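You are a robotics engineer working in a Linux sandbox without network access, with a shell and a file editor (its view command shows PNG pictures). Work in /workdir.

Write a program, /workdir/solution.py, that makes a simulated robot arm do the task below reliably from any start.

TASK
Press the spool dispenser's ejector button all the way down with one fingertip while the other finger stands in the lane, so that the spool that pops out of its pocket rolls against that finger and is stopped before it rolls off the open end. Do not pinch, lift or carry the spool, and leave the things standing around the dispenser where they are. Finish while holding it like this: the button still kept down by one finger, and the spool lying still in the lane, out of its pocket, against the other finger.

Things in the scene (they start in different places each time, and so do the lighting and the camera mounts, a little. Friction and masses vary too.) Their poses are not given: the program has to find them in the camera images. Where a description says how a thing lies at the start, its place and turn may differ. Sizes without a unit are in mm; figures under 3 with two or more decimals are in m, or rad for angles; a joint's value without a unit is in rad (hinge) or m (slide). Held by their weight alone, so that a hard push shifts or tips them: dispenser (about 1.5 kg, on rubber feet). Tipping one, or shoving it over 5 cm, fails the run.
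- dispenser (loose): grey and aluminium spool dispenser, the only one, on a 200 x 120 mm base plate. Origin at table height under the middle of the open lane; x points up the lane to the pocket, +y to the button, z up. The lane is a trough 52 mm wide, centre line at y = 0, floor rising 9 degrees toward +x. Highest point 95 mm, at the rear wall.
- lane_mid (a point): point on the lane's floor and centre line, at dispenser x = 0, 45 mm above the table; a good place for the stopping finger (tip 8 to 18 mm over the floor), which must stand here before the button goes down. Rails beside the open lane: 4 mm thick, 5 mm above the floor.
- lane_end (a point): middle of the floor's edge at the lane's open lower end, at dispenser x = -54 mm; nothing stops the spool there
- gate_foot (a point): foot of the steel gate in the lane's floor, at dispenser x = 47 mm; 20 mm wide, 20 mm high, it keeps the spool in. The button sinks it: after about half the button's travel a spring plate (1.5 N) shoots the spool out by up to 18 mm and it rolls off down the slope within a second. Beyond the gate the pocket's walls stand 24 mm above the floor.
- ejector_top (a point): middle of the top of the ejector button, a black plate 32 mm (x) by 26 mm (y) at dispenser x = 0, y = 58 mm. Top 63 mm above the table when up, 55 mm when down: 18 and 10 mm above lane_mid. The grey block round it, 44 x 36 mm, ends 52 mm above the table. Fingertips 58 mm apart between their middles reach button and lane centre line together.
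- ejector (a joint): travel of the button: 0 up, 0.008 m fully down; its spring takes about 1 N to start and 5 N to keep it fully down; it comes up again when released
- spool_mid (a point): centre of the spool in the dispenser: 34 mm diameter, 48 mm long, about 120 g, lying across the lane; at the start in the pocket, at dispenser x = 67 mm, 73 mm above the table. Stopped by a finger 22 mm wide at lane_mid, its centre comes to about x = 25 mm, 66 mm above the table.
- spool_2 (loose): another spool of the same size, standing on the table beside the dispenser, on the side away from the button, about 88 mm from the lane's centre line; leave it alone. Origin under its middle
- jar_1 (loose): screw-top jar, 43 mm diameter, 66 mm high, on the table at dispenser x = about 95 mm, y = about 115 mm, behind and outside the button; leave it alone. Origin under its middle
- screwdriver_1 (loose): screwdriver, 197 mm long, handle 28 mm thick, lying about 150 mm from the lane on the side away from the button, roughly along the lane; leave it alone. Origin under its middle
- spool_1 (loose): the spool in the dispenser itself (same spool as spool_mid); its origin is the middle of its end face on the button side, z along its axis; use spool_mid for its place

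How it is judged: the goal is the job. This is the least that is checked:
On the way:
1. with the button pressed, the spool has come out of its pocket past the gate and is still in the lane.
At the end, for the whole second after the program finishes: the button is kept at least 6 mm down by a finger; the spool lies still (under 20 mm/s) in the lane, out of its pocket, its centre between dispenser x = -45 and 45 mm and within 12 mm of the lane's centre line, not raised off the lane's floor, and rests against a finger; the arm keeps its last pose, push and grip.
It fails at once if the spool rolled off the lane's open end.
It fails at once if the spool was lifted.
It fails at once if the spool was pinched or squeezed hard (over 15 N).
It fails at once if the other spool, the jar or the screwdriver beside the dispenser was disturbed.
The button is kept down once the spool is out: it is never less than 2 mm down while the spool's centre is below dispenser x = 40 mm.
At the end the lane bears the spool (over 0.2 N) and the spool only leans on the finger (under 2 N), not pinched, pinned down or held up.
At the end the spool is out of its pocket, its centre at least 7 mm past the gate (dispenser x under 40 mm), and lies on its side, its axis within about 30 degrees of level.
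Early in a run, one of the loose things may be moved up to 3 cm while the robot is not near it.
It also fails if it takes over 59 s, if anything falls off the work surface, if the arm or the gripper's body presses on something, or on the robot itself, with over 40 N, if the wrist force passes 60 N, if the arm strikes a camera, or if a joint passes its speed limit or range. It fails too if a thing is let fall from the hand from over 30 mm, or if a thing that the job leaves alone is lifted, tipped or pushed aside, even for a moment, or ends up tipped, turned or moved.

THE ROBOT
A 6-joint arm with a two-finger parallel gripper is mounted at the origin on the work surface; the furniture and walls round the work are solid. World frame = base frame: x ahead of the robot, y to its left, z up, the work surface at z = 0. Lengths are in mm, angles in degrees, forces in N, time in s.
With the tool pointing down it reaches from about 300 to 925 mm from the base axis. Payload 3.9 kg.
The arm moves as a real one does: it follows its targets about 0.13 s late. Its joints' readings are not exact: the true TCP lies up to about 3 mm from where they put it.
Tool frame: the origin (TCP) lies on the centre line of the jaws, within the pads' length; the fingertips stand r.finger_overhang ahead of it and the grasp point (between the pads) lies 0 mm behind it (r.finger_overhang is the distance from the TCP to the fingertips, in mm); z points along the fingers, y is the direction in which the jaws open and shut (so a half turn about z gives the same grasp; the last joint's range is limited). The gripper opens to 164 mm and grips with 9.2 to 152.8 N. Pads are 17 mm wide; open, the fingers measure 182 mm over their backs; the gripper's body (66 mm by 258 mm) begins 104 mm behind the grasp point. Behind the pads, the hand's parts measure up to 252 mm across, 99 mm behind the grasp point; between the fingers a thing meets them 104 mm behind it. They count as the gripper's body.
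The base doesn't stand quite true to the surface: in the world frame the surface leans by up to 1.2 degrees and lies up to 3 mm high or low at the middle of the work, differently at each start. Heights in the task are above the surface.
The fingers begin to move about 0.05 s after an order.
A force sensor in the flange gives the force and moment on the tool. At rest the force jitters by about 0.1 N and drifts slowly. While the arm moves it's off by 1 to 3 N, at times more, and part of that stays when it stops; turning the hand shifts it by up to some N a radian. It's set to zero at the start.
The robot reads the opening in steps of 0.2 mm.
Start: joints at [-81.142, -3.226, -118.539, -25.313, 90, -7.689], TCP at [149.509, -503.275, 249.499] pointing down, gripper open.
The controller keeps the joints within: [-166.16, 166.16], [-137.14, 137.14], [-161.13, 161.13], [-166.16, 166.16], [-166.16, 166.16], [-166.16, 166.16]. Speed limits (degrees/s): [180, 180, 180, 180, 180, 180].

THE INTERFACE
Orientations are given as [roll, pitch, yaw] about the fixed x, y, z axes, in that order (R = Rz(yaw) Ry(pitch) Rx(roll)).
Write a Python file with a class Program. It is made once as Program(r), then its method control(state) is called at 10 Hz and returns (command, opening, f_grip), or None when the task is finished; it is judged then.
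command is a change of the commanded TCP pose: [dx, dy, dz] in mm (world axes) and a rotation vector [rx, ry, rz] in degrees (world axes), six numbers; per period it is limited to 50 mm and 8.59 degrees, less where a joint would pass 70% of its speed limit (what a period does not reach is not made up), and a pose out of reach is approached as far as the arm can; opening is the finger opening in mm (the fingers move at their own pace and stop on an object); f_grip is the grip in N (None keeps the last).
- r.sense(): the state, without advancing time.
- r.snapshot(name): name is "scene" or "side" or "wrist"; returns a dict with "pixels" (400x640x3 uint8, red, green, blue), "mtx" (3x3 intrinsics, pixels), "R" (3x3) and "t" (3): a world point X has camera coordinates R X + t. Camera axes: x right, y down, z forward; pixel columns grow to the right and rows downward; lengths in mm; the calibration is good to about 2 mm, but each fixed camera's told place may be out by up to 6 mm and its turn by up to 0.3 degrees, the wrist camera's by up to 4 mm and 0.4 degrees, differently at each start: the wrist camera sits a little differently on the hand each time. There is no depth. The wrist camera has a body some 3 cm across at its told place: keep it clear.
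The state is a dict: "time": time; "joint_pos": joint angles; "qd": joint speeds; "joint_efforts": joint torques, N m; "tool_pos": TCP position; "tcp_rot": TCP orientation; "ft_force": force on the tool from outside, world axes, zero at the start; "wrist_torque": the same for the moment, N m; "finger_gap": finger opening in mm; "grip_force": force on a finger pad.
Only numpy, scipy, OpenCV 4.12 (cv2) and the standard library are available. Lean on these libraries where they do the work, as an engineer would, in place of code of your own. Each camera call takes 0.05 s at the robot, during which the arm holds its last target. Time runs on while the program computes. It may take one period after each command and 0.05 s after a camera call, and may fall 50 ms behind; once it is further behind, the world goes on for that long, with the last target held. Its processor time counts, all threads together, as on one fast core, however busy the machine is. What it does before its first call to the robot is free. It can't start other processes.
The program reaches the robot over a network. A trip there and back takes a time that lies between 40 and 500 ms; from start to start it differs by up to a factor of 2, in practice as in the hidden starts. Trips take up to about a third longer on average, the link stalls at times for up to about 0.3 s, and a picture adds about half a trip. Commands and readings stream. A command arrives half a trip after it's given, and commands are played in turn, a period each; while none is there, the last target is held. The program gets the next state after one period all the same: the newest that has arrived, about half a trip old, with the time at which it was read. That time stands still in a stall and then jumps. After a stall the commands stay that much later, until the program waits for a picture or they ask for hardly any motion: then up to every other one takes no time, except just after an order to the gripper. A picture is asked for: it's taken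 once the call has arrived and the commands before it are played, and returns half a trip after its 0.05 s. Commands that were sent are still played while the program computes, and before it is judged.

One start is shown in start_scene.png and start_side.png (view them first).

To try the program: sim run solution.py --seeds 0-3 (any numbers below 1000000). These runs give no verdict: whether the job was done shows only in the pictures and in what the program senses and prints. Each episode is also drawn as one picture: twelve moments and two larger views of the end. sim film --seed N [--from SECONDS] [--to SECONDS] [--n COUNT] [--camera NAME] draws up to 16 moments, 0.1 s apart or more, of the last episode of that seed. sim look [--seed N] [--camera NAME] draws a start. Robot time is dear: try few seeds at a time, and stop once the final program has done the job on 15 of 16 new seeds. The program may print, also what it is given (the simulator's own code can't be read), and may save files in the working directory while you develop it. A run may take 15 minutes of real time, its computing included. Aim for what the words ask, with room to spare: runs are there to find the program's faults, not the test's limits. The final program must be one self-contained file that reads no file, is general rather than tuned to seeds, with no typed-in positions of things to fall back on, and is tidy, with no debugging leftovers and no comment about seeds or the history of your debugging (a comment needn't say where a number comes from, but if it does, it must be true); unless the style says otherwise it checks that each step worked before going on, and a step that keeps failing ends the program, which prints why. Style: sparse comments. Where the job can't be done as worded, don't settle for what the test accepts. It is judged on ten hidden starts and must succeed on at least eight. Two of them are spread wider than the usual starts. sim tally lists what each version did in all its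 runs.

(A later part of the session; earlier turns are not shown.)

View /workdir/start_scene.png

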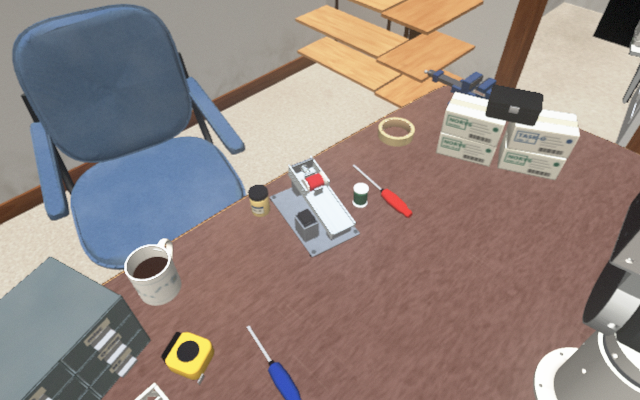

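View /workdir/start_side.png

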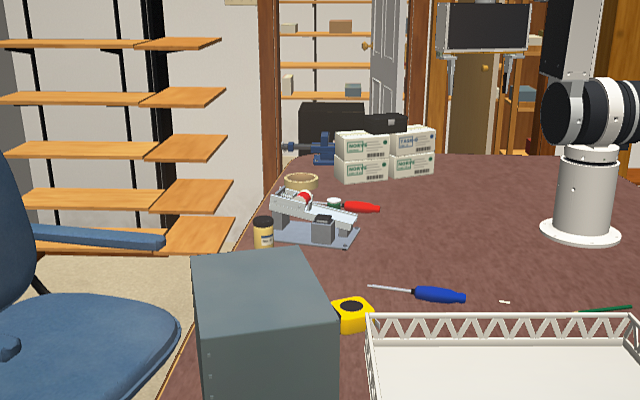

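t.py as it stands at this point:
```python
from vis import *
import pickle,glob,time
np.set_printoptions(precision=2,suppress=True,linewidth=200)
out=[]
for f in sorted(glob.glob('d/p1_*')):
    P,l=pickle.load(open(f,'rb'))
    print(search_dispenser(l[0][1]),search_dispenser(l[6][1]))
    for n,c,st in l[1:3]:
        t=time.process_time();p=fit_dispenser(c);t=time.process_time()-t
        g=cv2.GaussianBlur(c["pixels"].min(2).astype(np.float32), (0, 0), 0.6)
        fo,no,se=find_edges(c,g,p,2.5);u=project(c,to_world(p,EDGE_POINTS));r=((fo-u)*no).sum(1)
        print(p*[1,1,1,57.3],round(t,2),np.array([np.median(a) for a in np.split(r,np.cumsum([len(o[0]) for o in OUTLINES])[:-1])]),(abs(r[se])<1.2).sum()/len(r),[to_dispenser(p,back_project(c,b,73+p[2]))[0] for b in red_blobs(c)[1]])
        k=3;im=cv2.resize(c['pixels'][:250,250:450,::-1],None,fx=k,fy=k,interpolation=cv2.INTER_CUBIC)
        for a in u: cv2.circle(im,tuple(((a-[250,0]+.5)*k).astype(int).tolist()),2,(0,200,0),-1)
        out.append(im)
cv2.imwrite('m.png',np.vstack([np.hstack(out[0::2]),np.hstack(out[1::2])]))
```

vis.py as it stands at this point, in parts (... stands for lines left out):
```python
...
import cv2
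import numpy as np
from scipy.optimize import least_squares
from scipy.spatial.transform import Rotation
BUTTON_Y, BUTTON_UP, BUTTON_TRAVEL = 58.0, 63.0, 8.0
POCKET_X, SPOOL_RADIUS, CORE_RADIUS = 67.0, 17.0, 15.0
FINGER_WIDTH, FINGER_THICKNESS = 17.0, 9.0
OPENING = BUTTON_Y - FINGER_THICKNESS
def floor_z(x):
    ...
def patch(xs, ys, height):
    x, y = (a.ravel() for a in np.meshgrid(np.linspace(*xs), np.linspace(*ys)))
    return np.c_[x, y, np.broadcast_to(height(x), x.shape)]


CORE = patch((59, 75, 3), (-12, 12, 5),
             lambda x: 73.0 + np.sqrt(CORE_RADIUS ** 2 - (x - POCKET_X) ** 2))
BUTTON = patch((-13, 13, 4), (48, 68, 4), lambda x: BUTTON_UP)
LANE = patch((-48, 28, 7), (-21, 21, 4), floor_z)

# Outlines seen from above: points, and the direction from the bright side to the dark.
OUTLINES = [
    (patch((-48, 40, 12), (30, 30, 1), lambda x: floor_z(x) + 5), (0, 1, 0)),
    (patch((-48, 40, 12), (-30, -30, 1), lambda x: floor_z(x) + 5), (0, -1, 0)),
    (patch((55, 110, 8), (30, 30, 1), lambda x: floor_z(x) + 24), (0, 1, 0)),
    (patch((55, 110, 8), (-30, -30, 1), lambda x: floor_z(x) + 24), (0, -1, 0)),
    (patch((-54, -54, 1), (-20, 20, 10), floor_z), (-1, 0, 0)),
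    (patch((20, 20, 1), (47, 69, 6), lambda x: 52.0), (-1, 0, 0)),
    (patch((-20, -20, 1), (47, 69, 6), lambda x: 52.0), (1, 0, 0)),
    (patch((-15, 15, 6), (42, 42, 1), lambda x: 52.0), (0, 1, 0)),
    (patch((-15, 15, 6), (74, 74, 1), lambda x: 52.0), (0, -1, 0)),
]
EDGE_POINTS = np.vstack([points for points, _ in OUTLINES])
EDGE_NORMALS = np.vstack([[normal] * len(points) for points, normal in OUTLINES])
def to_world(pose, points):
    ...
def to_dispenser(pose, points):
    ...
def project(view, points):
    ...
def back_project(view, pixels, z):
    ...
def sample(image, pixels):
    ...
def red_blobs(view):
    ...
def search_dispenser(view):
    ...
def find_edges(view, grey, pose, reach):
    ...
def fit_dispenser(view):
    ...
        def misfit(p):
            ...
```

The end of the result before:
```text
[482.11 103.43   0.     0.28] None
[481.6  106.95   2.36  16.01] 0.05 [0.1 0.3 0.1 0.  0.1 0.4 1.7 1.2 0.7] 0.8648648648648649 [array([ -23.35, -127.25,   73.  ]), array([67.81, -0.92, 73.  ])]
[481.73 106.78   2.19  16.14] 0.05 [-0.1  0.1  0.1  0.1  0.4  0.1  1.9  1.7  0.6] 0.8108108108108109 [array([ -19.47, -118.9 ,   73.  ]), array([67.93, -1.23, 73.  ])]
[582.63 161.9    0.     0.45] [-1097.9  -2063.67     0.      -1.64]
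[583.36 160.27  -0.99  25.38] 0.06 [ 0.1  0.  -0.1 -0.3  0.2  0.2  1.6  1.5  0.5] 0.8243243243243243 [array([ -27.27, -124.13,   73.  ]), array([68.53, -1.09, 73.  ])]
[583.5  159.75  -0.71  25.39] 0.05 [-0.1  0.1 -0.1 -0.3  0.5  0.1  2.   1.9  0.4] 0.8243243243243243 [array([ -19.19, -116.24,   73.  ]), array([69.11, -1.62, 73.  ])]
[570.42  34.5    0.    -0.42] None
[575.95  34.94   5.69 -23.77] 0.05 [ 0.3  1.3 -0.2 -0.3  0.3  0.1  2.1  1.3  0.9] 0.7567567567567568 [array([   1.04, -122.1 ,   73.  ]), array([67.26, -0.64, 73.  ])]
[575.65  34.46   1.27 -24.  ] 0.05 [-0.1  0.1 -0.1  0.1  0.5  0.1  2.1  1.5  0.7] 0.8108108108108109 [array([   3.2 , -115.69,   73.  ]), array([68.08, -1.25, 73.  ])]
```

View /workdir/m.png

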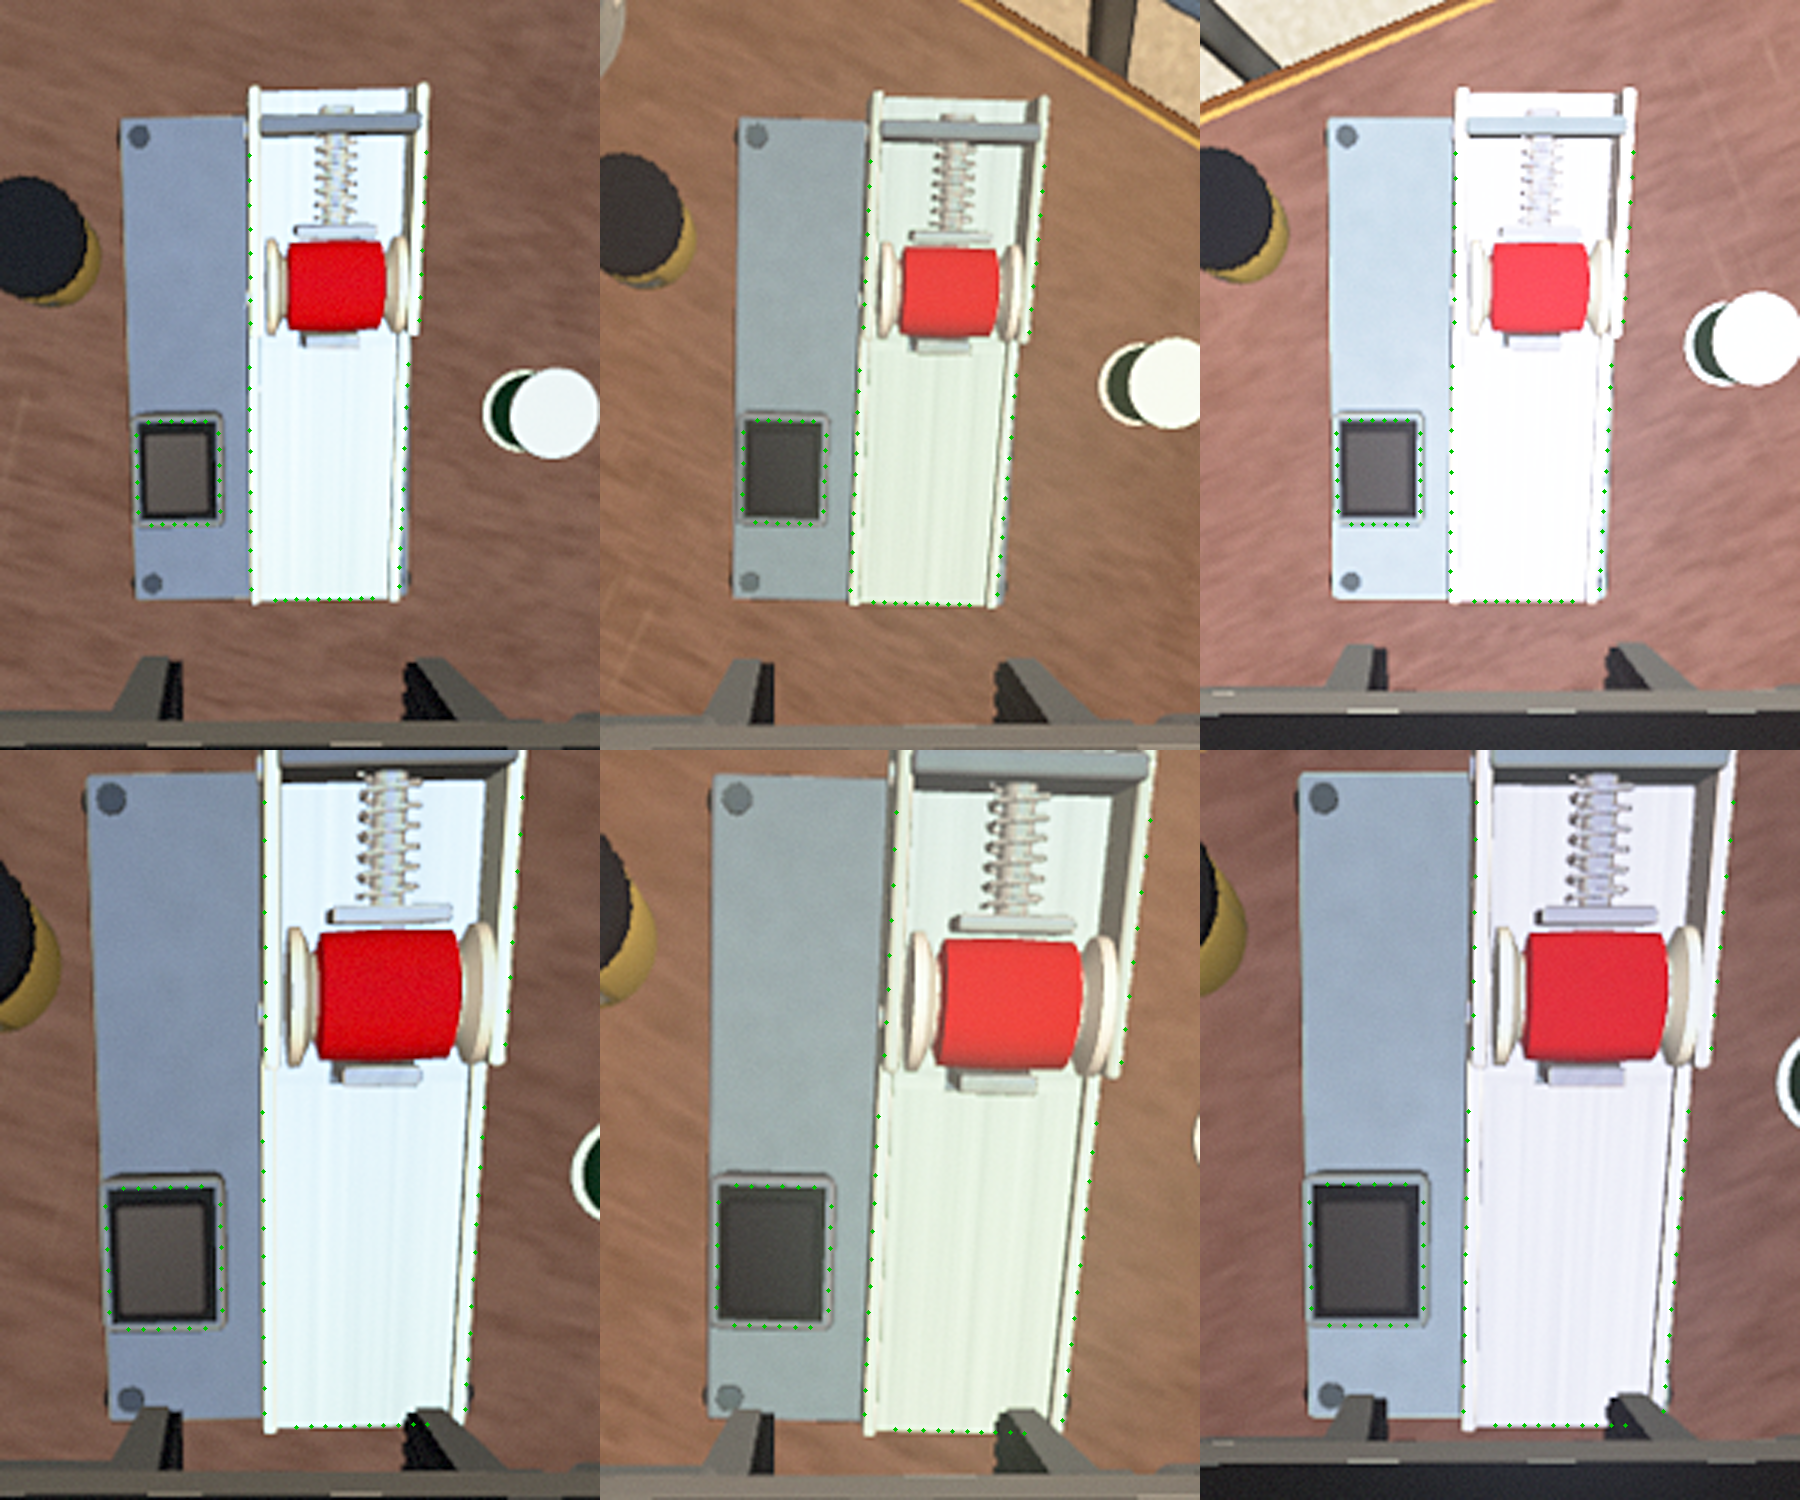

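```bash
cd /workdir; python3 - <<'E'
s=open('vis.py').read()
s=s.replace('(20, 20, 1)','(19, 19, 1)').replace('(-20, -20, 1)','(-19, -19, 1)').replace('(42, 42, 1)','(43, 43, 1)').replace('(74, 74, 1)','(73, 73, 1)').replace('(55, 110, 8)','(55, 100, 8)')
s=s.replace('''78.0)[0]
''','''78.0)[0]
        if not 300 < np.hypot(x, y) < 950:
            continue
''')
s+='''

def finger_offset(view, corner):
    """How far the lane finger's front inner corner shows from where it should, or None."""
    u, v = np.round(project(view, corner)).astype(int) - 16
    window = view["pixels"][v:v + 38, u:u + 36].mean(2)
    dark = window < 0.7 * np.median(window[:4])
    front = np.argmax(dark.sum(1) >= 6)
    if not 4 <= front <= 27:
        return None
    side = np.median(dark[front + 2:front + 9].argmax(1))
    if not 4 <= side <= 28:
        return None
    return back_project(view, [u + side - 0.5, v + front - 0.5], corner[2])[0] - corner


def find_spool(view, pose):
    """The spool's centre in the dispenser's frame, or None if it is not in the lane."""
    for centre in red_blobs(view)[1]:
        spool = np.zeros(3)
        for _ in range(3):
            z = pose[2] + floor_z(spool[0]) + SPOOL_RADIUS
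            spool = to_dispenser(pose, back_project(view, centre, z)[0])
        if abs(spool[1]) < 10 and -54 < spool[0] < 80:
            return spool
    return None
'''
open('vis.py','w').write(s)
E
python3 t.py | cut -c1-110
cat > t2.py <<'E'
from vis import *
import pickle,glob
for f in sorted(glob.glob('d/p1_*')):
    P,l=pickle.load(open(f,'rb'));p=fit_dispenser(l[2][1])
    for n,c,st in l[3:5]:
        R=Rotation.from_euler('xyz',st['tcp_rot'],degrees=True)
        print(finger_offset(c,st['tool_pos']+R.apply([8.5,24,11])),find_spool(c,p))
E
python3 t2.py
cat > mot.py <<'E'


class StepFailed(Exception):
    pass


class Program:
    def __init__(self, r):
        self.r = r
        self.state = r.sense()
        self.position, self.rotation = self.tool_pose()
        self.steps = self.run()

    def control(self, state):
        self.state = state
        try:
            return next(self.steps), OPENING, GRIP
        except StopIteration:
            return None
        except StepFailed as reason:
            print(f"Stopped: {reason}")
            return None

    def tool_pose(self):
        return (np.array(self.state["tool_pos"], float),
                Rotation.from_euler("xyz", self.state["tcp_rot"], degrees=True))

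    def wait(self, periods):
        for _ in range(periods):
            yield np.zeros(6)

    def move(self, position, rotation, speed):
        """Eased straight move at a peak speed in mm/s; returns once the arm rests there."""
        shift = position - self.position
        turn = (rotation * self.rotation.inv()).as_rotvec(degrees=True)
        duration = np.pi / 2 * max(np.linalg.norm(shift) / speed, np.linalg.norm(turn) / 45, 0.2)
        phases = np.linspace(0, np.pi, int(duration / PERIOD) + 2)
        for share in np.diff(-np.cos(phases)) / 2:
            yield np.r_[shift, turn] * share
        self.position, self.rotation = position, rotation
        yield from self.wait(3)
        for _ in range(25):
            at, facing = self.tool_pose()
            if (np.linalg.norm(at - position) < 2.5 and (facing * rotation.inv()).magnitude() < 0.01
                    and np.abs(self.state["qd"]).max() < 0.5):
                return
            yield from self.wait(1)
        raise StepFailed("the arm did not reach its target")

    def move_tips(self, pose, x, height, speed):
        """Fingertips to dispenser x and height, one over the lane and one in line with the button."""
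        position = to_world(pose, [x, BUTTON_Y / 2, height + self.r.finger_overhang])[0]
        yield from self.move(position, Rotation.from_euler("xyz", [np.pi, 0, pose[3]]), speed)

    def look(self, camera, detect, what):
        for _ in range(4):
            result = detect(self.r.snapshot(camera))
            if result is not None:
                return result
            yield from self.wait(3)
        raise StepFailed(f"the {camera} camera cannot find {what}")

    def locate(self):
        pose = yield from self.look("scene", search_dispenser, "the dispenser")
        yield from self.move_tips(pose, -45, 270, 300)
        pose = yield from self.look("wrist", fit_dispenser, "the dispenser")
        for _ in range(3):
            yield from self.move_tips(pose, -45, 140, 200)
            previous, pose = pose, (yield from self.look("wrist", fit_dispenser, "the dispenser"))
            if np.linalg.norm(pose[:2] - previous[:2]) < 4 and np.cos(pose[3] - previous[3]) > 0.999:
                return pose
        raise StepFailed("the dispenser's pose does not settle")

    def line_up(self, pose):
        """Hover over the button; returns the shift that cancels the wrist camera's mounting error."""
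        yield from self.move_tips(pose, 0, BUTTON_UP + 18, 120)
        if abs(self.state["finger_gap"] - OPENING) > 2:
            raise StepFailed("the fingers did not reach their spacing")
        at, facing = self.tool_pose()
        corner = at + facing.apply([FINGER_WIDTH / 2, OPENING / 2, self.r.finger_overhang])
        offset = yield from self.look("wrist", lambda view: finger_offset(view, corner),
                                      "the finger over the lane")
        yield from self.move_tips(pose - np.r_[offset, 0], 0, BUTTON_UP + HOVER, 30)
        return offset
E
sed -i 's/^OPENING = .*/&\nGRIP = 40.0\nPERIOD = 0.1\nHOVER = 7.0/' vis.py
cat vis.py mot.py > p2.py; cat >> p2.py <<'E'

    def run(self):
        import pickle
        pose = yield from self.locate()
        off = yield from self.line_up(pose)
        print(pose,off,self.state['time'])
        yield from self.wait(6)
        f0=self.state['ft_force'][2];log=[];z=0
        for i in range(230):
            log.append([self.state['time'],z,self.position[2]-self.state['tool_pos'][2],self.state['ft_force'][2]-f0])
            if log[-1][3]>8:break
            z+=.1
            yield np.r_[0,0,-.1,0,0,0]
        for i in range(20):
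            log.append([self.state['time'],z,self.position[2]-self.state['tool_pos'][2],self.state['ft_force'][2]-f0])
            yield np.zeros(6)
        np.set_printoptions(precision=2,suppress=True)
        log=np.array(log);print(log[:-35:4]);print(log[-35:])
        v=self.r.snapshot('wrist');print(find_spool(v,pose));cv2.imwrite('/workdir/d/end.png',v['pixels'][...,::-1])
E
sim run p2.py --seeds 1-2
```

```text
[482.11 103.43   0.     0.28] None
[482.12 107.23   4.15  15.98] 0.06 [-0.1  0.1  0.1 -0.2  0.3 -0.1  0.5  0.1  0.1] 1.0 [array([ -23.6 , -126.65
[482.32 107.23   3.95  16.06] 0.06 [-0.3  0.1 -0.1 -0.3  0.7 -0.3  0.3  0.2  0.1] 0.972972972972973 [array([ -
[582.63 161.9    0.     0.45] None
[583.83 160.83   1.42  25.33] 0.06 [-0.1  0.1 -0.3 -0.4  0.3 -0.1  0.5  0.4  0. ] 0.9864864864864865 [array([ 
[583.91 160.38   1.25  25.25] 0.06 [-0.4  0.1 -0.2 -0.5  0.5 -0.3  0.3  0.2 -0.1] 0.9864864864864865 [array([ 
[570.42  34.5    0.    -0.42] None
[576.7   34.8    7.97 -23.86] 0.05 [ 0.2  1.1 -0.2 -0.7  0.5 -0.1  0.8  0.3  0.3] 0.9054054054054054 [array([ 
[576.36  34.39   2.65 -24.06] 0.06 [-0.3  0.1 -0.2 -0.5  0.7 -0.3  0.3  0.1 -0.1] 0.972972972972973 [array([  
[-1.45618078  0.63660066  0.        ] [66.91714017 -1.04550385 72.59861019]
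[-1.60671809  0.65800154  0.        ] [66.93590182 -1.22522399 72.60157867]
[-3.07734173  1.77467111  0.        ] [67.79276523 -1.9411382  72.73728319]
[-3.17693289e+00  1.72567900e+00 -1.42108547e-14] [67.87079722 -2.20625756 72.74963528]
[2.39411618 0.07698403 0.        ] [67.35691807 -1.49382853 72.6682381 ]
[2.34159427 0.17751598 0.        ] [67.35604191 -1.7003152  72.66809297]
seed 1: ran (30.63 s)
  peaks (forces smoothed over 0.04 s; joint_speed as a share of its limit): {'wrist_N': 15.04, 'joint_speed': 0.25}
  printed:
    [5.84134456e+02 1.60530700e+02 9.95264979e-01 4.41122076e-01] [-2.85018304  1.71431187  0.        ] 10.7333
    [[11.33  0.   -0.67  0.  ]
     [11.73  0.4  -0.58 -0.29]
     [12.13  0.8  -0.19 -0.07]
     [12.53  1.2   0.19  0.16]
     [12.93  1.6   0.63  0.32]
     [13.33  2.    0.99  0.51]
     [13.73  2.4   1.42  0.49]
     [14.13  2.8   1.8   0.12]
     [14.53  3.2   2.18  0.13]
     [14.93  3.6   2.56  0.27]
     [15.33  4.    2.98 -0.1 ]
     [15.73  4.4   3.42 -0.12]
     [16.13  4.8   3.8   0.  ]
     [16.53  5.2   4.22  0.02]
     [16.93  5.6   4.62  0.07]
     [17.33  6.    5.01  0.05]
     [17.73  6.4   5.4   0.25]
     [18.13  6.8   5.78  0.38]
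     [18.53  7.2   6.16  1.85]
     [18.93  7.6   6.59  1.98]
     [19.33  8.    7.    1.86]
     [19.73  8.4   7.41  1.7 ]
     [20.13  8.8   7.8   1.55]
     [20.53  9.2   8.19  1.16]
     [20.93  9.6   8.62  1.26]
     [21.33 10.    9.02  1.31]
     [21.73 10.4   9.4   1.32]
     [22.13 10.8   9.81  0.9 ]
     [22.53 11.2  10.19  1.08]
     [22.93 11.6  10.61  0.95]
     [23.32 12.   11.02  0.69]
     [23.73 12.4  11.36  0.33]
     [24.13 12.8  11.83  0.4 ]
     [24.53 13.2  12.06  3.72]
     [24.93 13.6  12.54  3.93]]
    [[25.33 14.   12.98  4.32]
     [25.43 14.1  13.06  4.57]
     [25.53 14.2  13.19  4.14]
     [25.62 14.3  13.3   4.21]
     [25.73 14.4  13.34  4.41]
     [25.83 14.5  13.47  4.66]
     [25.93 14.6  13.59  4.75]
     [26.03 14.7  13.69  4.79]
     [26.13 14.8  13.76  4.23]
     [26.23 14.9  13.86  4.46]
     [26.33 15.   13.96  4.65]
     [26.43 15.1  14.07  4.42]
     [26.53 15.2  14.17  5.11]
     [26.63 15.3  14.18  6.64]
     [26.73 15.4  14.29  8.01]
     [26.73 15.4  14.29  8.01]
     [26.83 15.4  14.3   9.25]
     [26.93 15.4  14.3  10.93]
     [27.03 15.4  14.38 11.82]
     [27.13 15.4  14.41 12.62]
     [27.23 15.4  14.41 12.72]
     [27.33 15.4  14.4  12.73]
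     [27.43 15.4  14.41 12.64]
     [27.53 15.4  14.4  12.56]
     [27.63 15.4  14.39 12.79]
     [27.73 15.4  14.39 12.52]
     [27.83 15.4  14.4  12.6 ]
     [27.93 15.4  14.43 12.65]
     [28.03 15.4  14.4  12.76]
     [28.13 15.4  14.41 12.61]
     [28.23 15.4  14.42 12.58]
     [28.33 15.4  14.45 12.49]
     [28.43 15.4  14.43 12.4 ]
     [28.53 15.4  14.42 12.7 ]
     [28.63 15.4  14.41 12.68]]
    [25.62 -2.45 66.05]
seed 2: ran (28.88 s)
  peaks (forces smoothed over 0.04 s; joint_speed as a share of its limit): {'wrist_N': 14.81, 'joint_speed': 0.23}
  printed:
    [ 5.39410378e+02 -4.42091143e+01 -7.12741664e-01 -4.21474464e-01] [-2.49319231e+00  5.76100509e-01  1.42108547e-14] 10.0333
    [[10.63  0.   -0.5   0.  ]
     [11.03  0.4  -0.51  0.3 ]
     [11.43  0.8  -0.1   0.72]
     [11.83  1.2   0.3   0.85]
     [12.23  1.6   0.68  0.91]
     [12.63  2.    1.09  0.7 ]
     [13.03  2.4   1.53  0.55]
     [13.43  2.8   1.88  0.89]
     [13.83  3.2   2.31  1.02]
     [14.23  3.6   2.72  0.84]
     [14.63  4.    3.1   0.89]
     [15.03  4.4   3.51  0.77]
     [15.43  4.8   3.88  0.94]
     [15.83  5.2   4.31  1.06]
     [16.23  5.6   4.69  1.32]
     [16.63  6.    5.09  1.39]
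     [17.03  6.4   5.47  1.8 ]
     [17.43  6.8   5.88  2.42]
     [17.83  7.2   6.29  2.12]
     [18.23  7.6   6.71  2.5 ]
     [18.63  8.    7.1   2.16]
     [19.03  8.4   7.49  2.43]
     [19.43  8.8   7.91  2.12]
     [19.83  9.2   8.27  1.82]
     [20.23  9.6   8.72  1.45]
     [20.63 10.    9.1   1.67]
     [21.03 10.4   9.51  1.05]
     [21.43 10.8   9.89  0.94]
     [21.83 11.2  10.31  0.7 ]
     [22.23 11.6  10.74  0.85]
     [22.63 12.   11.09  2.13]
     [23.03 12.4  11.38  4.53]
     [23.43 12.8  11.84  4.78]]
    [[23.53 12.9  11.97  5.08]
     [23.63 13.   12.09  5.24]
     [23.73 13.1  12.11  5.18]
     [23.83 13.2  12.24  5.38]
     [23.93 13.3  12.32  5.42]
     [24.03 13.4  12.44  5.45]
     [24.13 13.5  12.56  5.74]
     [24.23 13.6  12.67  5.72]
     [24.33 13.7  12.75  5.8 ]
     [24.43 13.8  12.89  5.7 ]
     [24.53 13.9  12.99  5.87]
     [24.63 14.   13.06  5.84]
     [24.73 14.1  13.13  5.92]
     [24.83 14.2  13.16  7.74]
     [24.93 14.3  13.25  9.17]
     [24.93 14.3  13.25  9.17]
     [25.03 14.3  13.29 10.56]
     [25.13 14.3  13.38 11.99]
     [25.23 14.3  13.42 13.15]
     [25.33 14.3  13.41 14.25]
     [25.43 14.3  13.43 14.2 ]
     [25.53 14.3  13.44 14.32]
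     [25.63 14.3  13.44 14.15]
     [25.73 14.3  13.43 14.05]
     [25.83 14.3  13.46 14.06]
     [25.93 14.3  13.45 14.23]
     [26.03 14.3  13.42 14.08]
     [26.13 14.3  13.43 14.24]
     [26.23 14.3  13.43 14.36]
     [26.33 14.3  13.43 14.34]
     [26.43 14.3  13.43 14.3 ]
     [26.53 14.3  13.48 14.22]
     [26.63 14.3  13.41 14.27]
     [26.73 14.3  13.41 14.29]
     [26.83 14.3  13.41 14.14]]
    [25.33 -1.69 66.01]
seed 1 drawn, picture: /workdir/pics/film_6_1.png
seed 2 drawn, picture: /workdir/pics/film_6_2.png
2 run
```

View /workdir/pics/film_6_2.png

View /workdir/d/end.png

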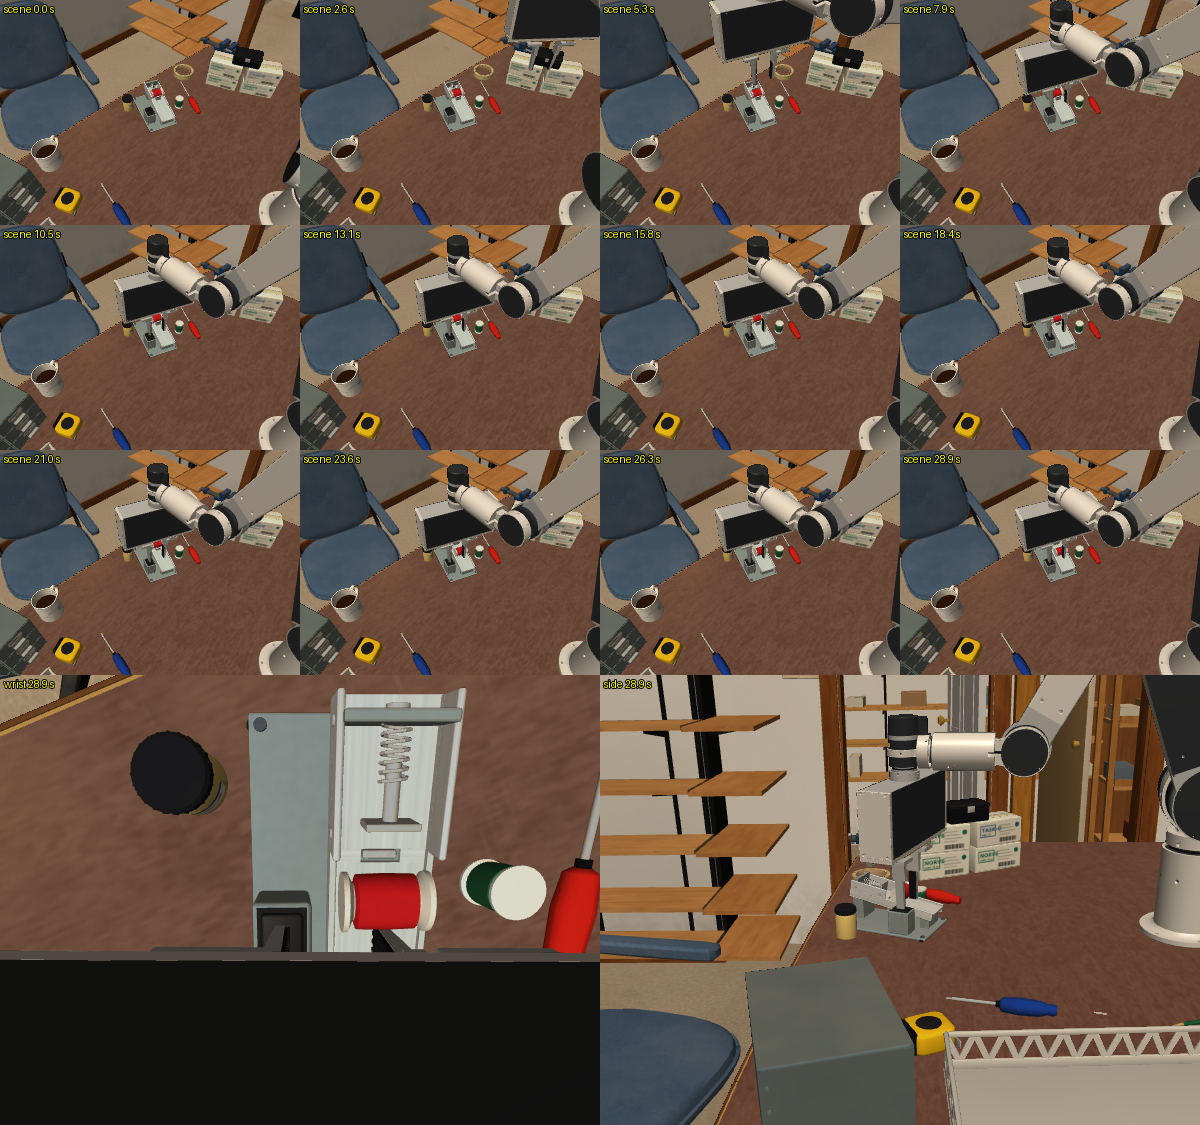

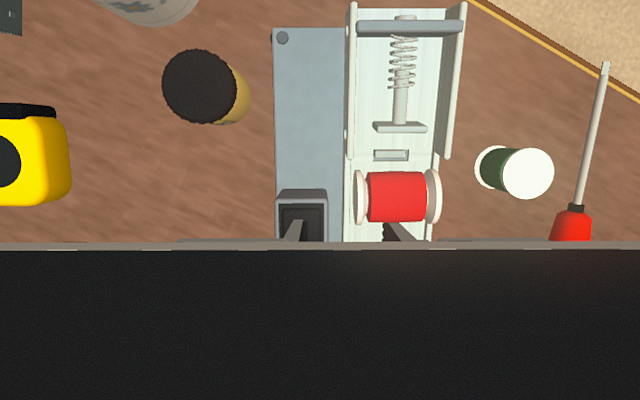

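```bash
cd /workdir; python3 - <<'E'
v=open('vis.py').read()
v=v.replace('HOVER = 7.0\n','''HOVER = 7.0
NEAR_STOP_FORCE, STOP_FORCE, HOLD_FORCE = 3.5, 8.0, 11.5
STOP_STIFFNESS = 15.0  # N/mm, arm against the button's end stop
''')
m=open('mot.py').read()
a=m.index('    def move(');b=m.index('        self.position, self.rotation = position, rotation')
m=m[:a]+'''    def move(self, position, rotation, speed):
        """Eased move on an arc round the base; returns once the arm rests at the target."""
        turn = (rotation * self.rotation.inv()).as_rotvec(degrees=True)
        distance = np.linalg.norm(position - self.position)
        duration = np.pi / 2 * max(distance / speed, np.linalg.norm(turn) / 45, 0.2)
        shares = (1 - np.cos(np.linspace(0, np.pi, int(duration / PERIOD) + 2))) / 2
        start, end = complex(*self.position[:2]), complex(*position[:2])
        arc = start * (end / start) ** shares
        path = np.c_[arc.real, arc.imag, shares * (position[2] - self.position[2]),
                     np.outer(shares, turn)]
        yield from np.diff(path, axis=0)
'''+m[b:]
m=m[:m.index('    def locate(')]+'''    def locate(self, pose):
        """Refine the pose from high above, then confirm it from close by."""
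        yield from self.move_tips(pose, -45, 270, 300)
        far = yield from self.look("wrist", fit_dispenser, "the dispenser")
        yield from self.move_tips(far, -45, 140, 200)
        near = yield from self.look("wrist", fit_dispenser, "the dispenser")
        if np.linalg.norm(near[:2] - far[:2]) > 5 or np.cos(near[3] - far[3]) < 0.999:
            raise StepFailed("the two views of the dispenser disagree")
        return near

    def line_up(self, pose):
        """Hover over button and lane, cancelling the wrist camera's mounting error."""
        yield from self.move_tips(pose, 0, BUTTON_UP + 18, 120)
        if abs(self.state["finger_gap"] - OPENING) > 2:
            raise StepFailed("the fingers did not reach their spacing")
        at, facing = self.tool_pose()
        corner = at + facing.apply([FINGER_WIDTH / 2, OPENING / 2, self.r.finger_overhang])
        offset = yield from self.look("wrist", lambda view: finger_offset(view, corner),
                                      "the finger over the lane")
        yield from self.move_tips(pose - np.r_[offset, 0], 0, BUTTON_UP + HOVER, 30)
        spool = yield from self.look("wrist", lambda view: find_spool(view, pose), "the spool")
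        if np.hypot(spool[0] - POCKET_X, spool[1]) > 7:
            raise StepFailed("the spool is not where its pocket should be")

    def approach(self):
        pose = yield from self.look("scene", search_dispenser, "the dispenser")
        for _ in range(3):
            try:
                pose = yield from self.locate(pose)
                yield from self.line_up(pose)
                return pose
            except StepFailed as reason:
                print(f"Approach failed: {reason}")
                self.position, self.rotation = self.tool_pose()
        raise StepFailed("the fingers could not be lined up with the dispenser")

    def lower(self, distance):
        self.position = self.position - [0, 0, distance]
        yield np.array([0, 0, -distance, 0, 0, 0])

    def resting_force(self):
        """Mean upward force, once the last command has had time to show in the readings."""
        settled = self.state["time"] + 1.0
        while self.state["time"] < settled:
            yield from self.wait(1)
        readings = []
        for _ in range(4):
            yield from self.wait(1)
            readings.append(self.state["ft_force"][2])
        return np.mean(readings)

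    def press(self):
        """Creep down to the button's end stop and lean on it; returns the force held."""
        tare = yield from self.resting_force()
        bottom = self.position[2] - HOVER - BUTTON_TRAVEL
        read_at = None
        while (force := self.state["ft_force"][2] - tare) < STOP_FORCE:
            remaining = self.position[2] - bottom
            if remaining < -8:
                raise StepFailed("the button's end stop was not felt")
            speed = 0.6 if force > NEAR_STOP_FORCE or remaining < 2.5 else 1.6
            stalled, read_at = self.state["time"] == read_at, self.state["time"]
            yield from self.lower(0.0 if stalled else speed * PERIOD)
        for _ in range(8):
            force = (yield from self.resting_force()) - tare
            if abs(force - HOLD_FORCE) < 2.5:
                break
            yield from self.lower(np.clip((HOLD_FORCE - force) / STOP_STIFFNESS, -0.5, 0.5))
        else:
            raise StepFailed("the force on the button does not settle")
        if self.position[2] - bottom > 6:
            raise StepFailed("the finger was stopped well above the button's end stop")
        return force

    def confirm_catch(self, pose):
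        """Check that the spool lies still at the lane finger; returns its place."""
        previous = None
        for _ in range(5):
            spool = yield from self.look("wrist", lambda view: find_spool(view, pose), "the spool")
            at_finger = abs(spool[0] - SPOOL_RADIUS - FINGER_WIDTH / 2) < 3
            if at_finger and previous is not None and np.linalg.norm(spool - previous) < 0.5:
                return spool
            previous = spool
            yield from self.wait(4)
        raise StepFailed(f"the spool is not resting at the finger (x = {spool[0]:.1f} mm)")

    def run(self):
        pose = yield from self.approach()
        force = yield from self.press()
        spool = yield from self.confirm_catch(pose)
        tip = self.tool_pose()[0][2] - self.r.finger_overhang - pose[2]
        print(f"Done: button held with {force:.1f} N at a height of {tip:.1f} mm, "
              f"spool at rest at x = {spool[0]:.1f}, y = {spool[1]:.1f} mm")
'''
open('solution.py','w').write(v+m)
E
sim run solution.py --seeds 10-13
```

```text
seed 10: ran (26.03 s)
  peaks (forces smoothed over 0.04 s; joint_speed as a share of its limit): {'wrist_N': 11.95, 'joint_speed': 0.2}
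  printed:
    Done: button held with 11.0 N at a height of 57.4 mm, spool at rest at x = 25.2, y = -2.0 mm
seed 11: ran (28.43 s)
  peaks (forces smoothed over 0.04 s; joint_speed as a share of its limit): {'wrist_N': 13.53, 'joint_speed': 0.22}
  printed:
    Done: button held with 12.2 N at a height of 55.6 mm, spool at rest at x = 25.3, y = -1.2 mm
seed 12: ran (35.33 s)
  peaks (forces smoothed over 0.04 s; joint_speed as a share of its limit): {'wrist_N': 13.39, 'joint_speed': 0.21}
  printed:
    Done: button held with 12.1 N at a height of 51.2 mm, spool at rest at x = 26.8, y = -2.2 mm
seed 13: ran (33.42 s)
  peaks (forces smoothed over 0.04 s; joint_speed as a share of its limit): {'wrist_N': 11.47, 'joint_speed': 0.19}
  printed:
    Done: button held with 10.6 N at a height of 52.7 mm, spool at rest at x = 26.6, y = -1.7 mm
seed 10 drawn, picture: /workdir/pics/film_10_10.png
seed 11 drawn, picture: /workdir/pics/film_10_11.png
seed 12 drawn, picture: /workdir/pics/film_10_12.png
seed 13 drawn, picture: /workdir/pics/film_10_13.png
4 run
```

View /workdir/pics/film_10_12.png

```bash
cd /workdir; sim run solution.py --seeds 14-19
```

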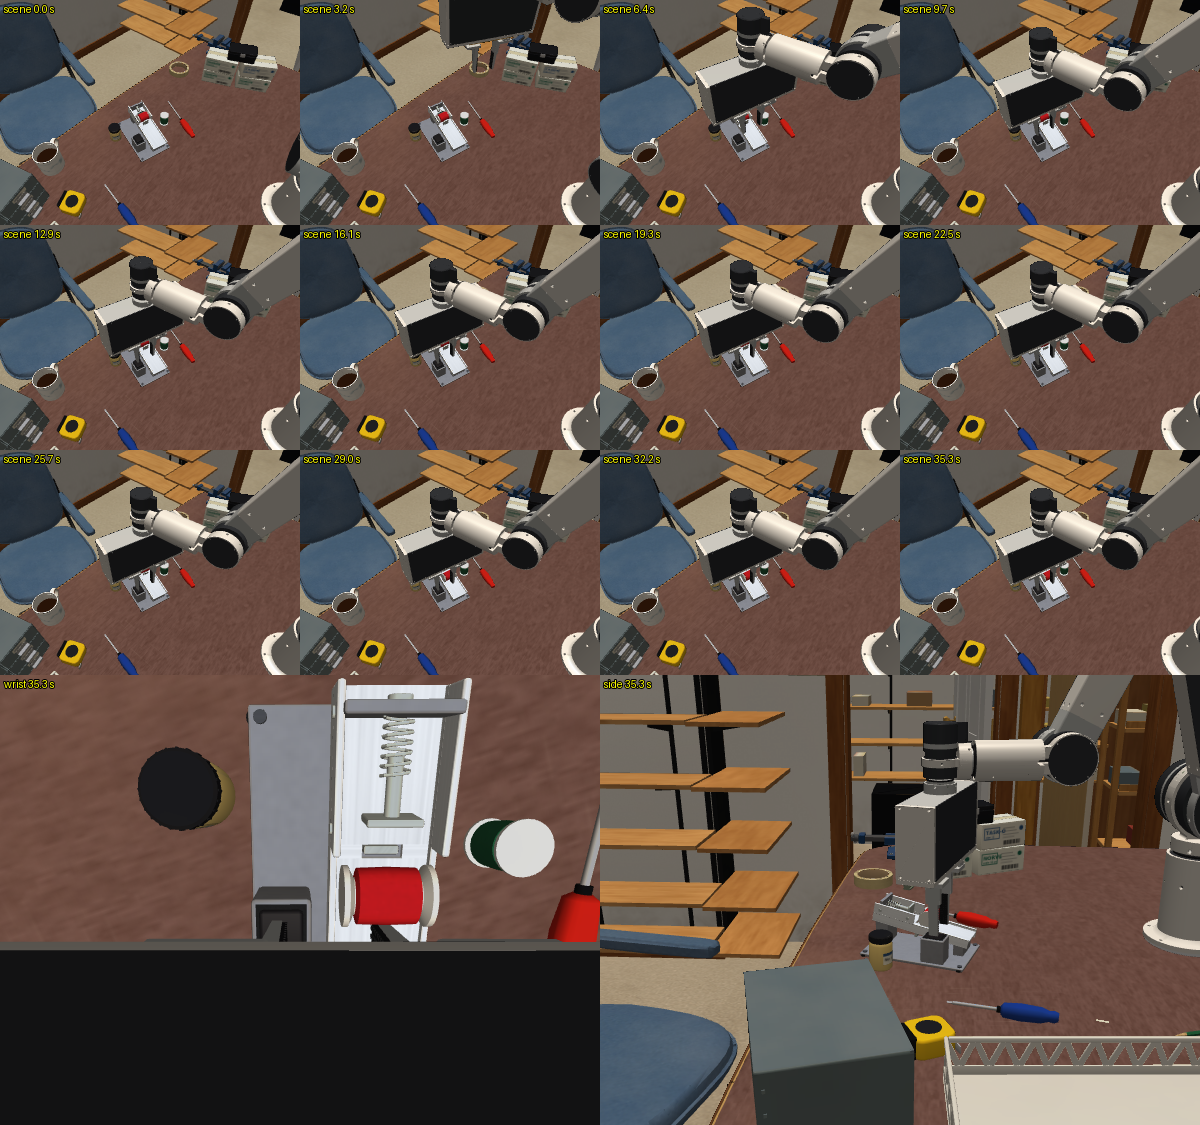

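```text
seed 14: ran (30.42 s)
  peaks (forces smoothed over 0.04 s; joint_speed as a share of its limit): {'wrist_N': 13.56, 'joint_speed': 0.2}
  printed:
    Done: button held with 11.6 N at a height of 53.3 mm, spool at rest at x = 25.2, y = -2.5 mm
seed 15: ran (32.66 s)
  peaks (forces smoothed over 0.04 s; joint_speed as a share of its limit): {'wrist_N': 12.61, 'joint_speed': 0.21}
  printed:
    Done: button held with 11.4 N at a height of 53.7 mm, spool at rest at x = 26.4, y = -2.6 mm
seed 16: ran (36.08 s)
  peaks (forces smoothed over 0.04 s; joint_speed as a share of its limit): {'wrist_N': 14.43, 'joint_speed': 0.2}
  printed:
    Done: button held with 12.5 N at a height of 51.4 mm, spool at rest at x = 26.7, y = -1.6 mm
seed 17: ran (31.89 s)
  peaks (forces smoothed over 0.04 s; joint_speed as a share of its limit): {'wrist_N': 12.84, 'joint_speed': 0.19}
  printed:
    Done: button held with 11.6 N at a height of 53.3 mm, spool at rest at x = 26.3, y = -2.0 mm
seed 18: ran (31.44 s)
  peaks (forces smoothed over 0.04 s; joint_speed as a share of its limit): {'wrist_N': 11.5, 'joint_speed': 0.2}
  printed:
    Done: button held with 11.0 N at a height of 54.0 mm, spool at rest at x = 26.2, y = -2.2 mm
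seed 19: ran (28.12 s)
  peaks (forces smoothed over 0.04 s; joint_speed as a share of its limit): {'wrist_N': 12.96, 'joint_speed': 0.2}
  printed:
    Done: button held with 11.5 N at a height of 55.8 mm, spool at rest at x = 25.8, y = -2.0 mm
seed 14 drawn, picture: /workdir/pics/film_16_14.png
seed 15 drawn, picture: /workdir/pics/film_16_15.png
seed 16 drawn, picture: /workdir/pics/film_16_16.png
seed 17 drawn, picture: /workdir/pics/film_16_17.png
seed 18 drawn, picture: /workdir/pics/film_16_18.png
seed 19 drawn, picture: /workdir/pics/film_16_19.png
6 run
```

```bash
cd /workdir; sim run solution.py --seeds 20-25; sim tally; python3 -c "
import cv2,glob,numpy as np
F=[cv2.imread(glob.glob(f'pics/film_*_{s}.png')[0]) for s in range(10,26)]
T=[np.vstack([f[675:955,100:600],np.hstack([f[50:200,20:270],f[500:650,920:1170]])]) for f in F]
cv2.imwrite('m.png',np.vstack([np.hstack(T[k:k+4]) for k in range(0,16,4)]))"
```

View /workdir/m.png

```text
seed 20: ran (33.57 s)
  peaks (forces smoothed over 0.04 s; joint_speed as a share of its limit): {'wrist_N': 14.51, 'joint_speed': 0.2}
  printed:
    Done: button held with 13.1 N at a height of 52.6 mm, spool at rest at x = 26.0, y = -1.7 mm
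seed 21: ran (34.91 s)
  peaks (forces smoothed over 0.04 s; joint_speed as a share of its limit): {'wrist_N': 13.1, 'joint_speed': 0.19}
  printed:
    Done: button held with 10.8 N at a height of 50.7 mm, spool at rest at x = 27.0, y = -0.9 mm
seed 22: ran (28.42 s)
  peaks (forces smoothed over 0.04 s; joint_speed as a share of its limit): {'wrist_N': 13.67, 'joint_speed': 0.23}
  printed:
    Done: button held with 11.9 N at a height of 54.5 mm, spool at rest at x = 25.6, y = -1.4 mm
seed 23: ran (36.08 s)
  peaks (forces smoothed over 0.04 s; joint_speed as a share of its limit): {'wrist_N': 11.94, 'joint_speed': 0.2}
  printed:
    Done: button held with 10.5 N at a height of 50.8 mm, spool at rest at x = 26.9, y = -1.6 mm
seed 24: ran (25.24 s)
  peaks (forces smoothed over 0.04 s; joint_speed as a share of its limit): {'wrist_N': 13.28, 'joint_speed': 0.2}
  printed:
    Done: button held with 11.2 N at a height of 56.7 mm, spool at rest at x = 25.3, y = -2.6 mm
seed 25: ran (32.23 s)
  peaks (forces smoothed over 0.04 s; joint_speed as a share of its limit): {'wrist_N': 14.82, 'joint_speed': 0.21}
  printed:
    Done: button held with 13.1 N at a height of 53.7 mm, spool at rest at x = 28.1, y = -2.1 mm
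seed 20 drawn, picture: /workdir/pics/film_22_20.png
seed 21 drawn, picture: /workdir/pics/film_22_21.png
seed 22 drawn, picture: /workdir/pics/film_22_22.png
seed 23 drawn, picture: /workdir/pics/film_22_23.png
seed 24 drawn, picture: /workdir/pics/film_22_24.png
seed 25 drawn, picture: /workdir/pics/film_22_25.png
6 run
version 1, p0.py: 1 runs, on seeds 1; peak wrist force 0 N, highest fall 0 mm, largest shift of a thing to be left alone 0 mm
version 2, p1.py: 3 runs, on seeds 1,4,8; peak wrist force 2 N, highest fall 0 mm, largest shift of a thing to be left alone 0 mm
version 3, p2.py: 2 runs, on seeds 1-2; peak wrist force 15 N, highest fall 1 mm, largest shift of a thing to be left alone 0 mm
version 4, solution.py as it stands: 16 runs, on seeds 10-25; peak wrist force 15 N, highest fall 1 mm, largest shift of a thing to be left alone 0 mm
```

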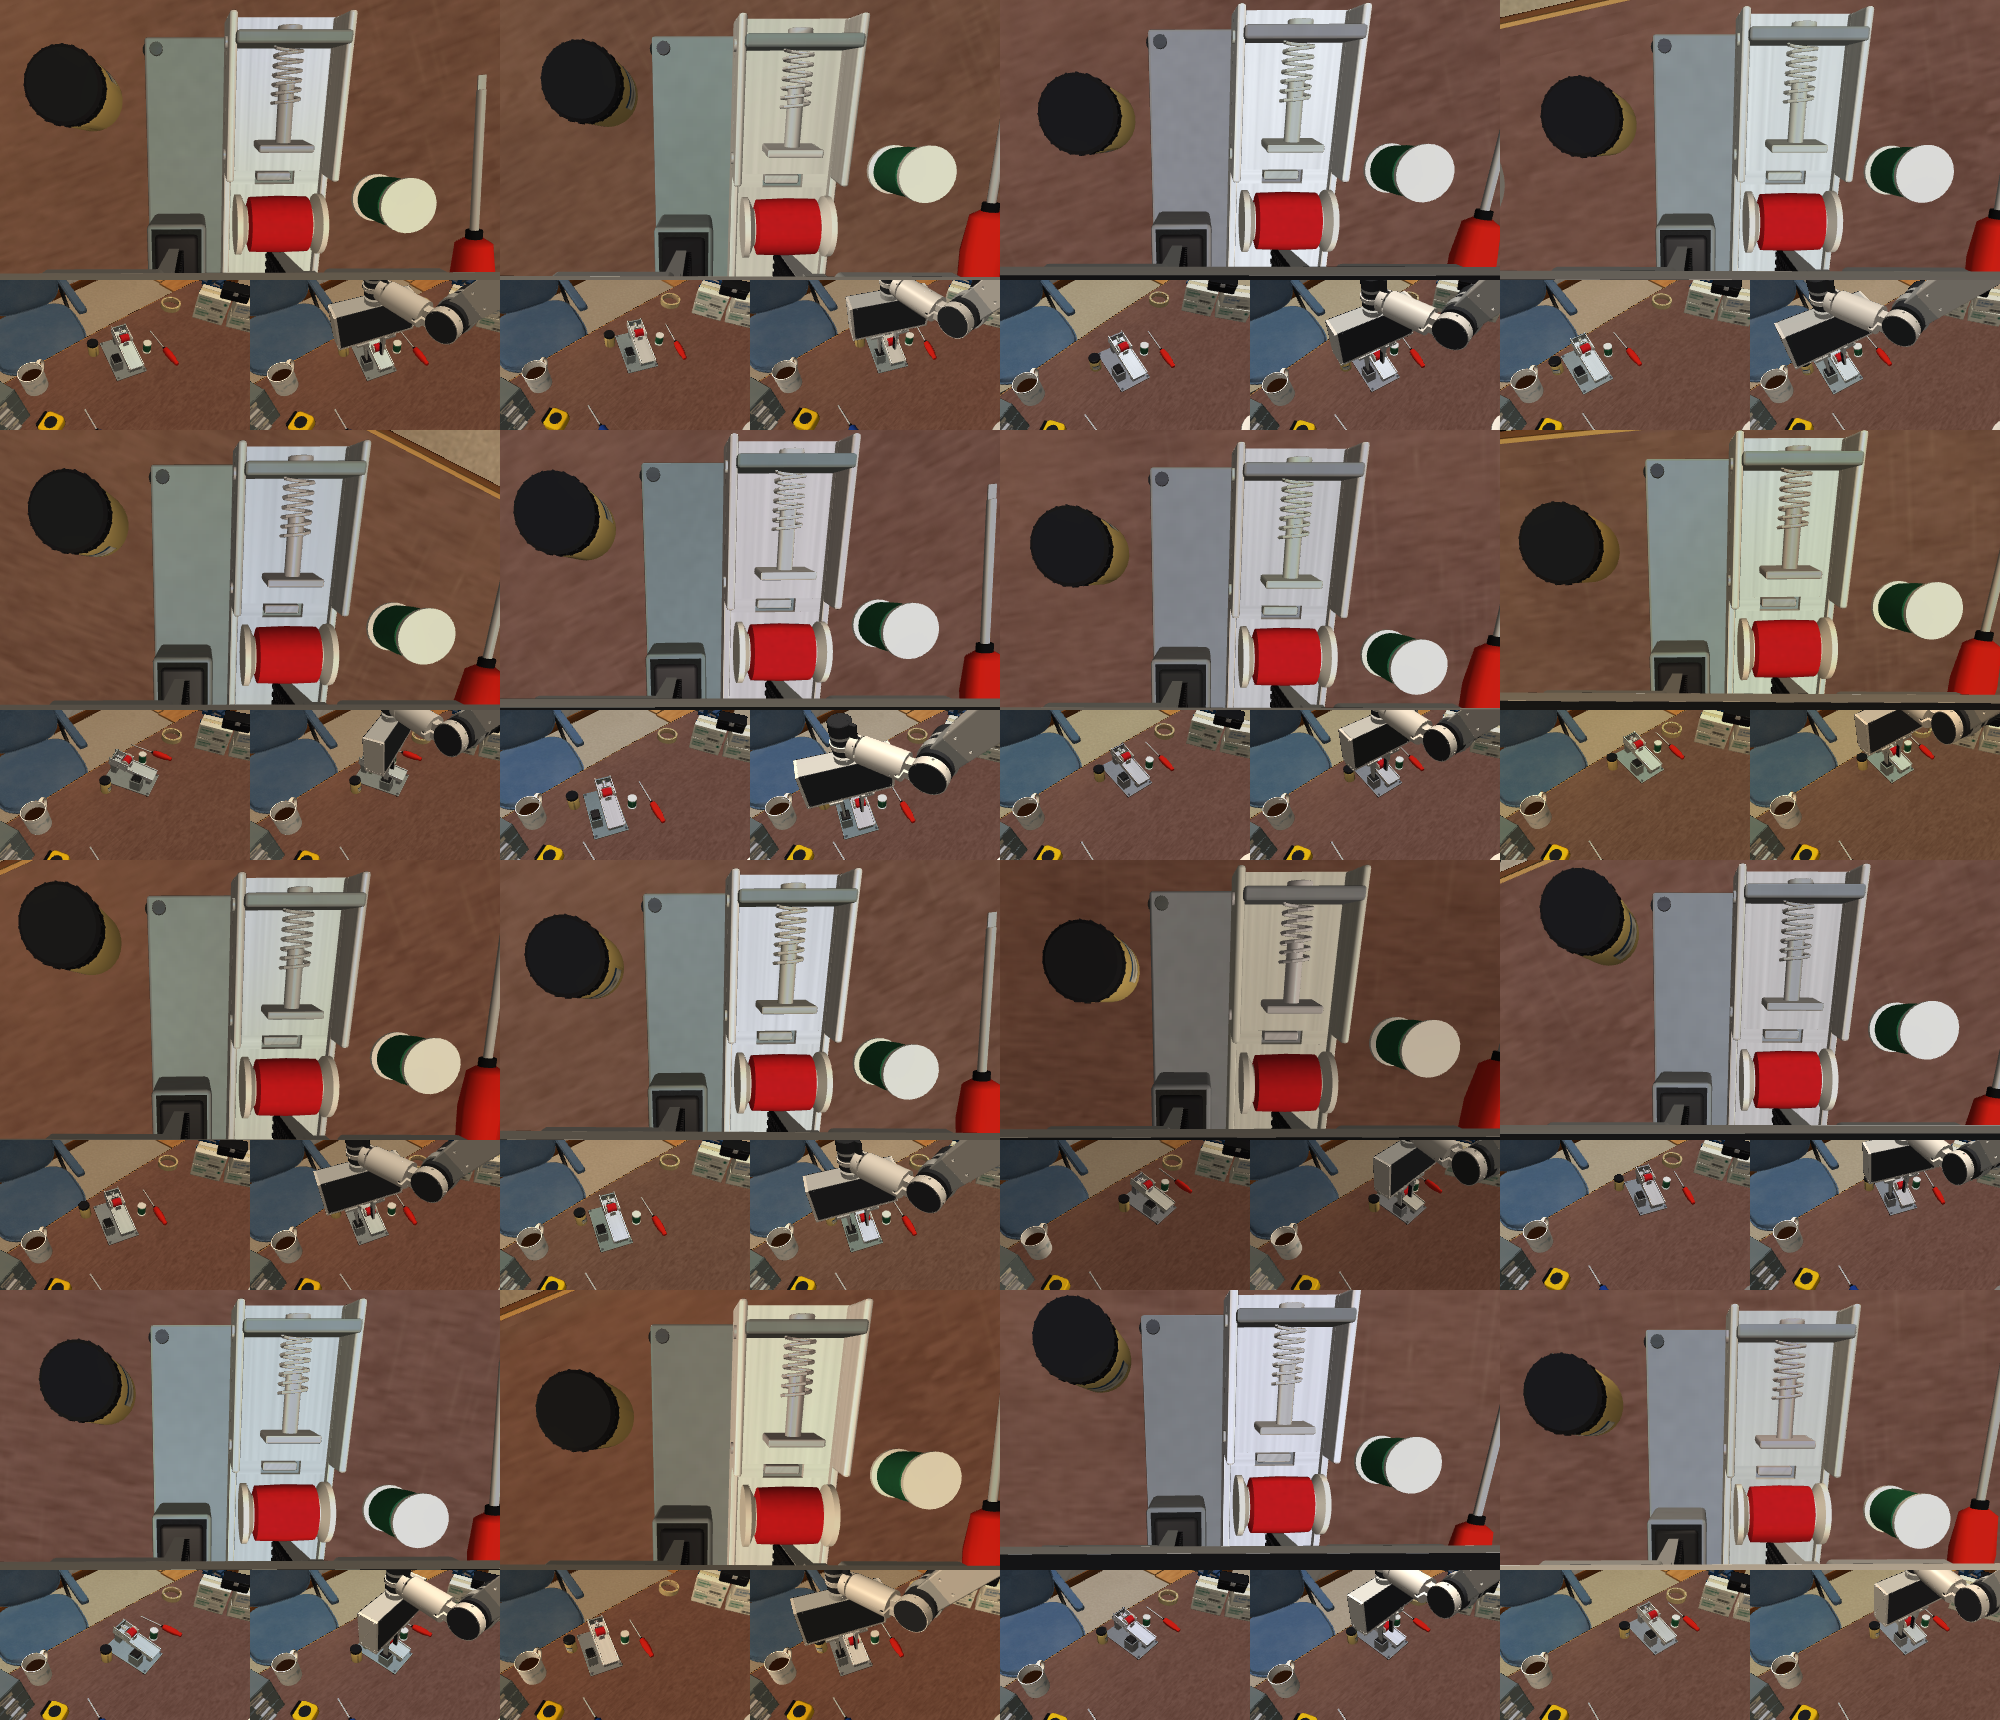

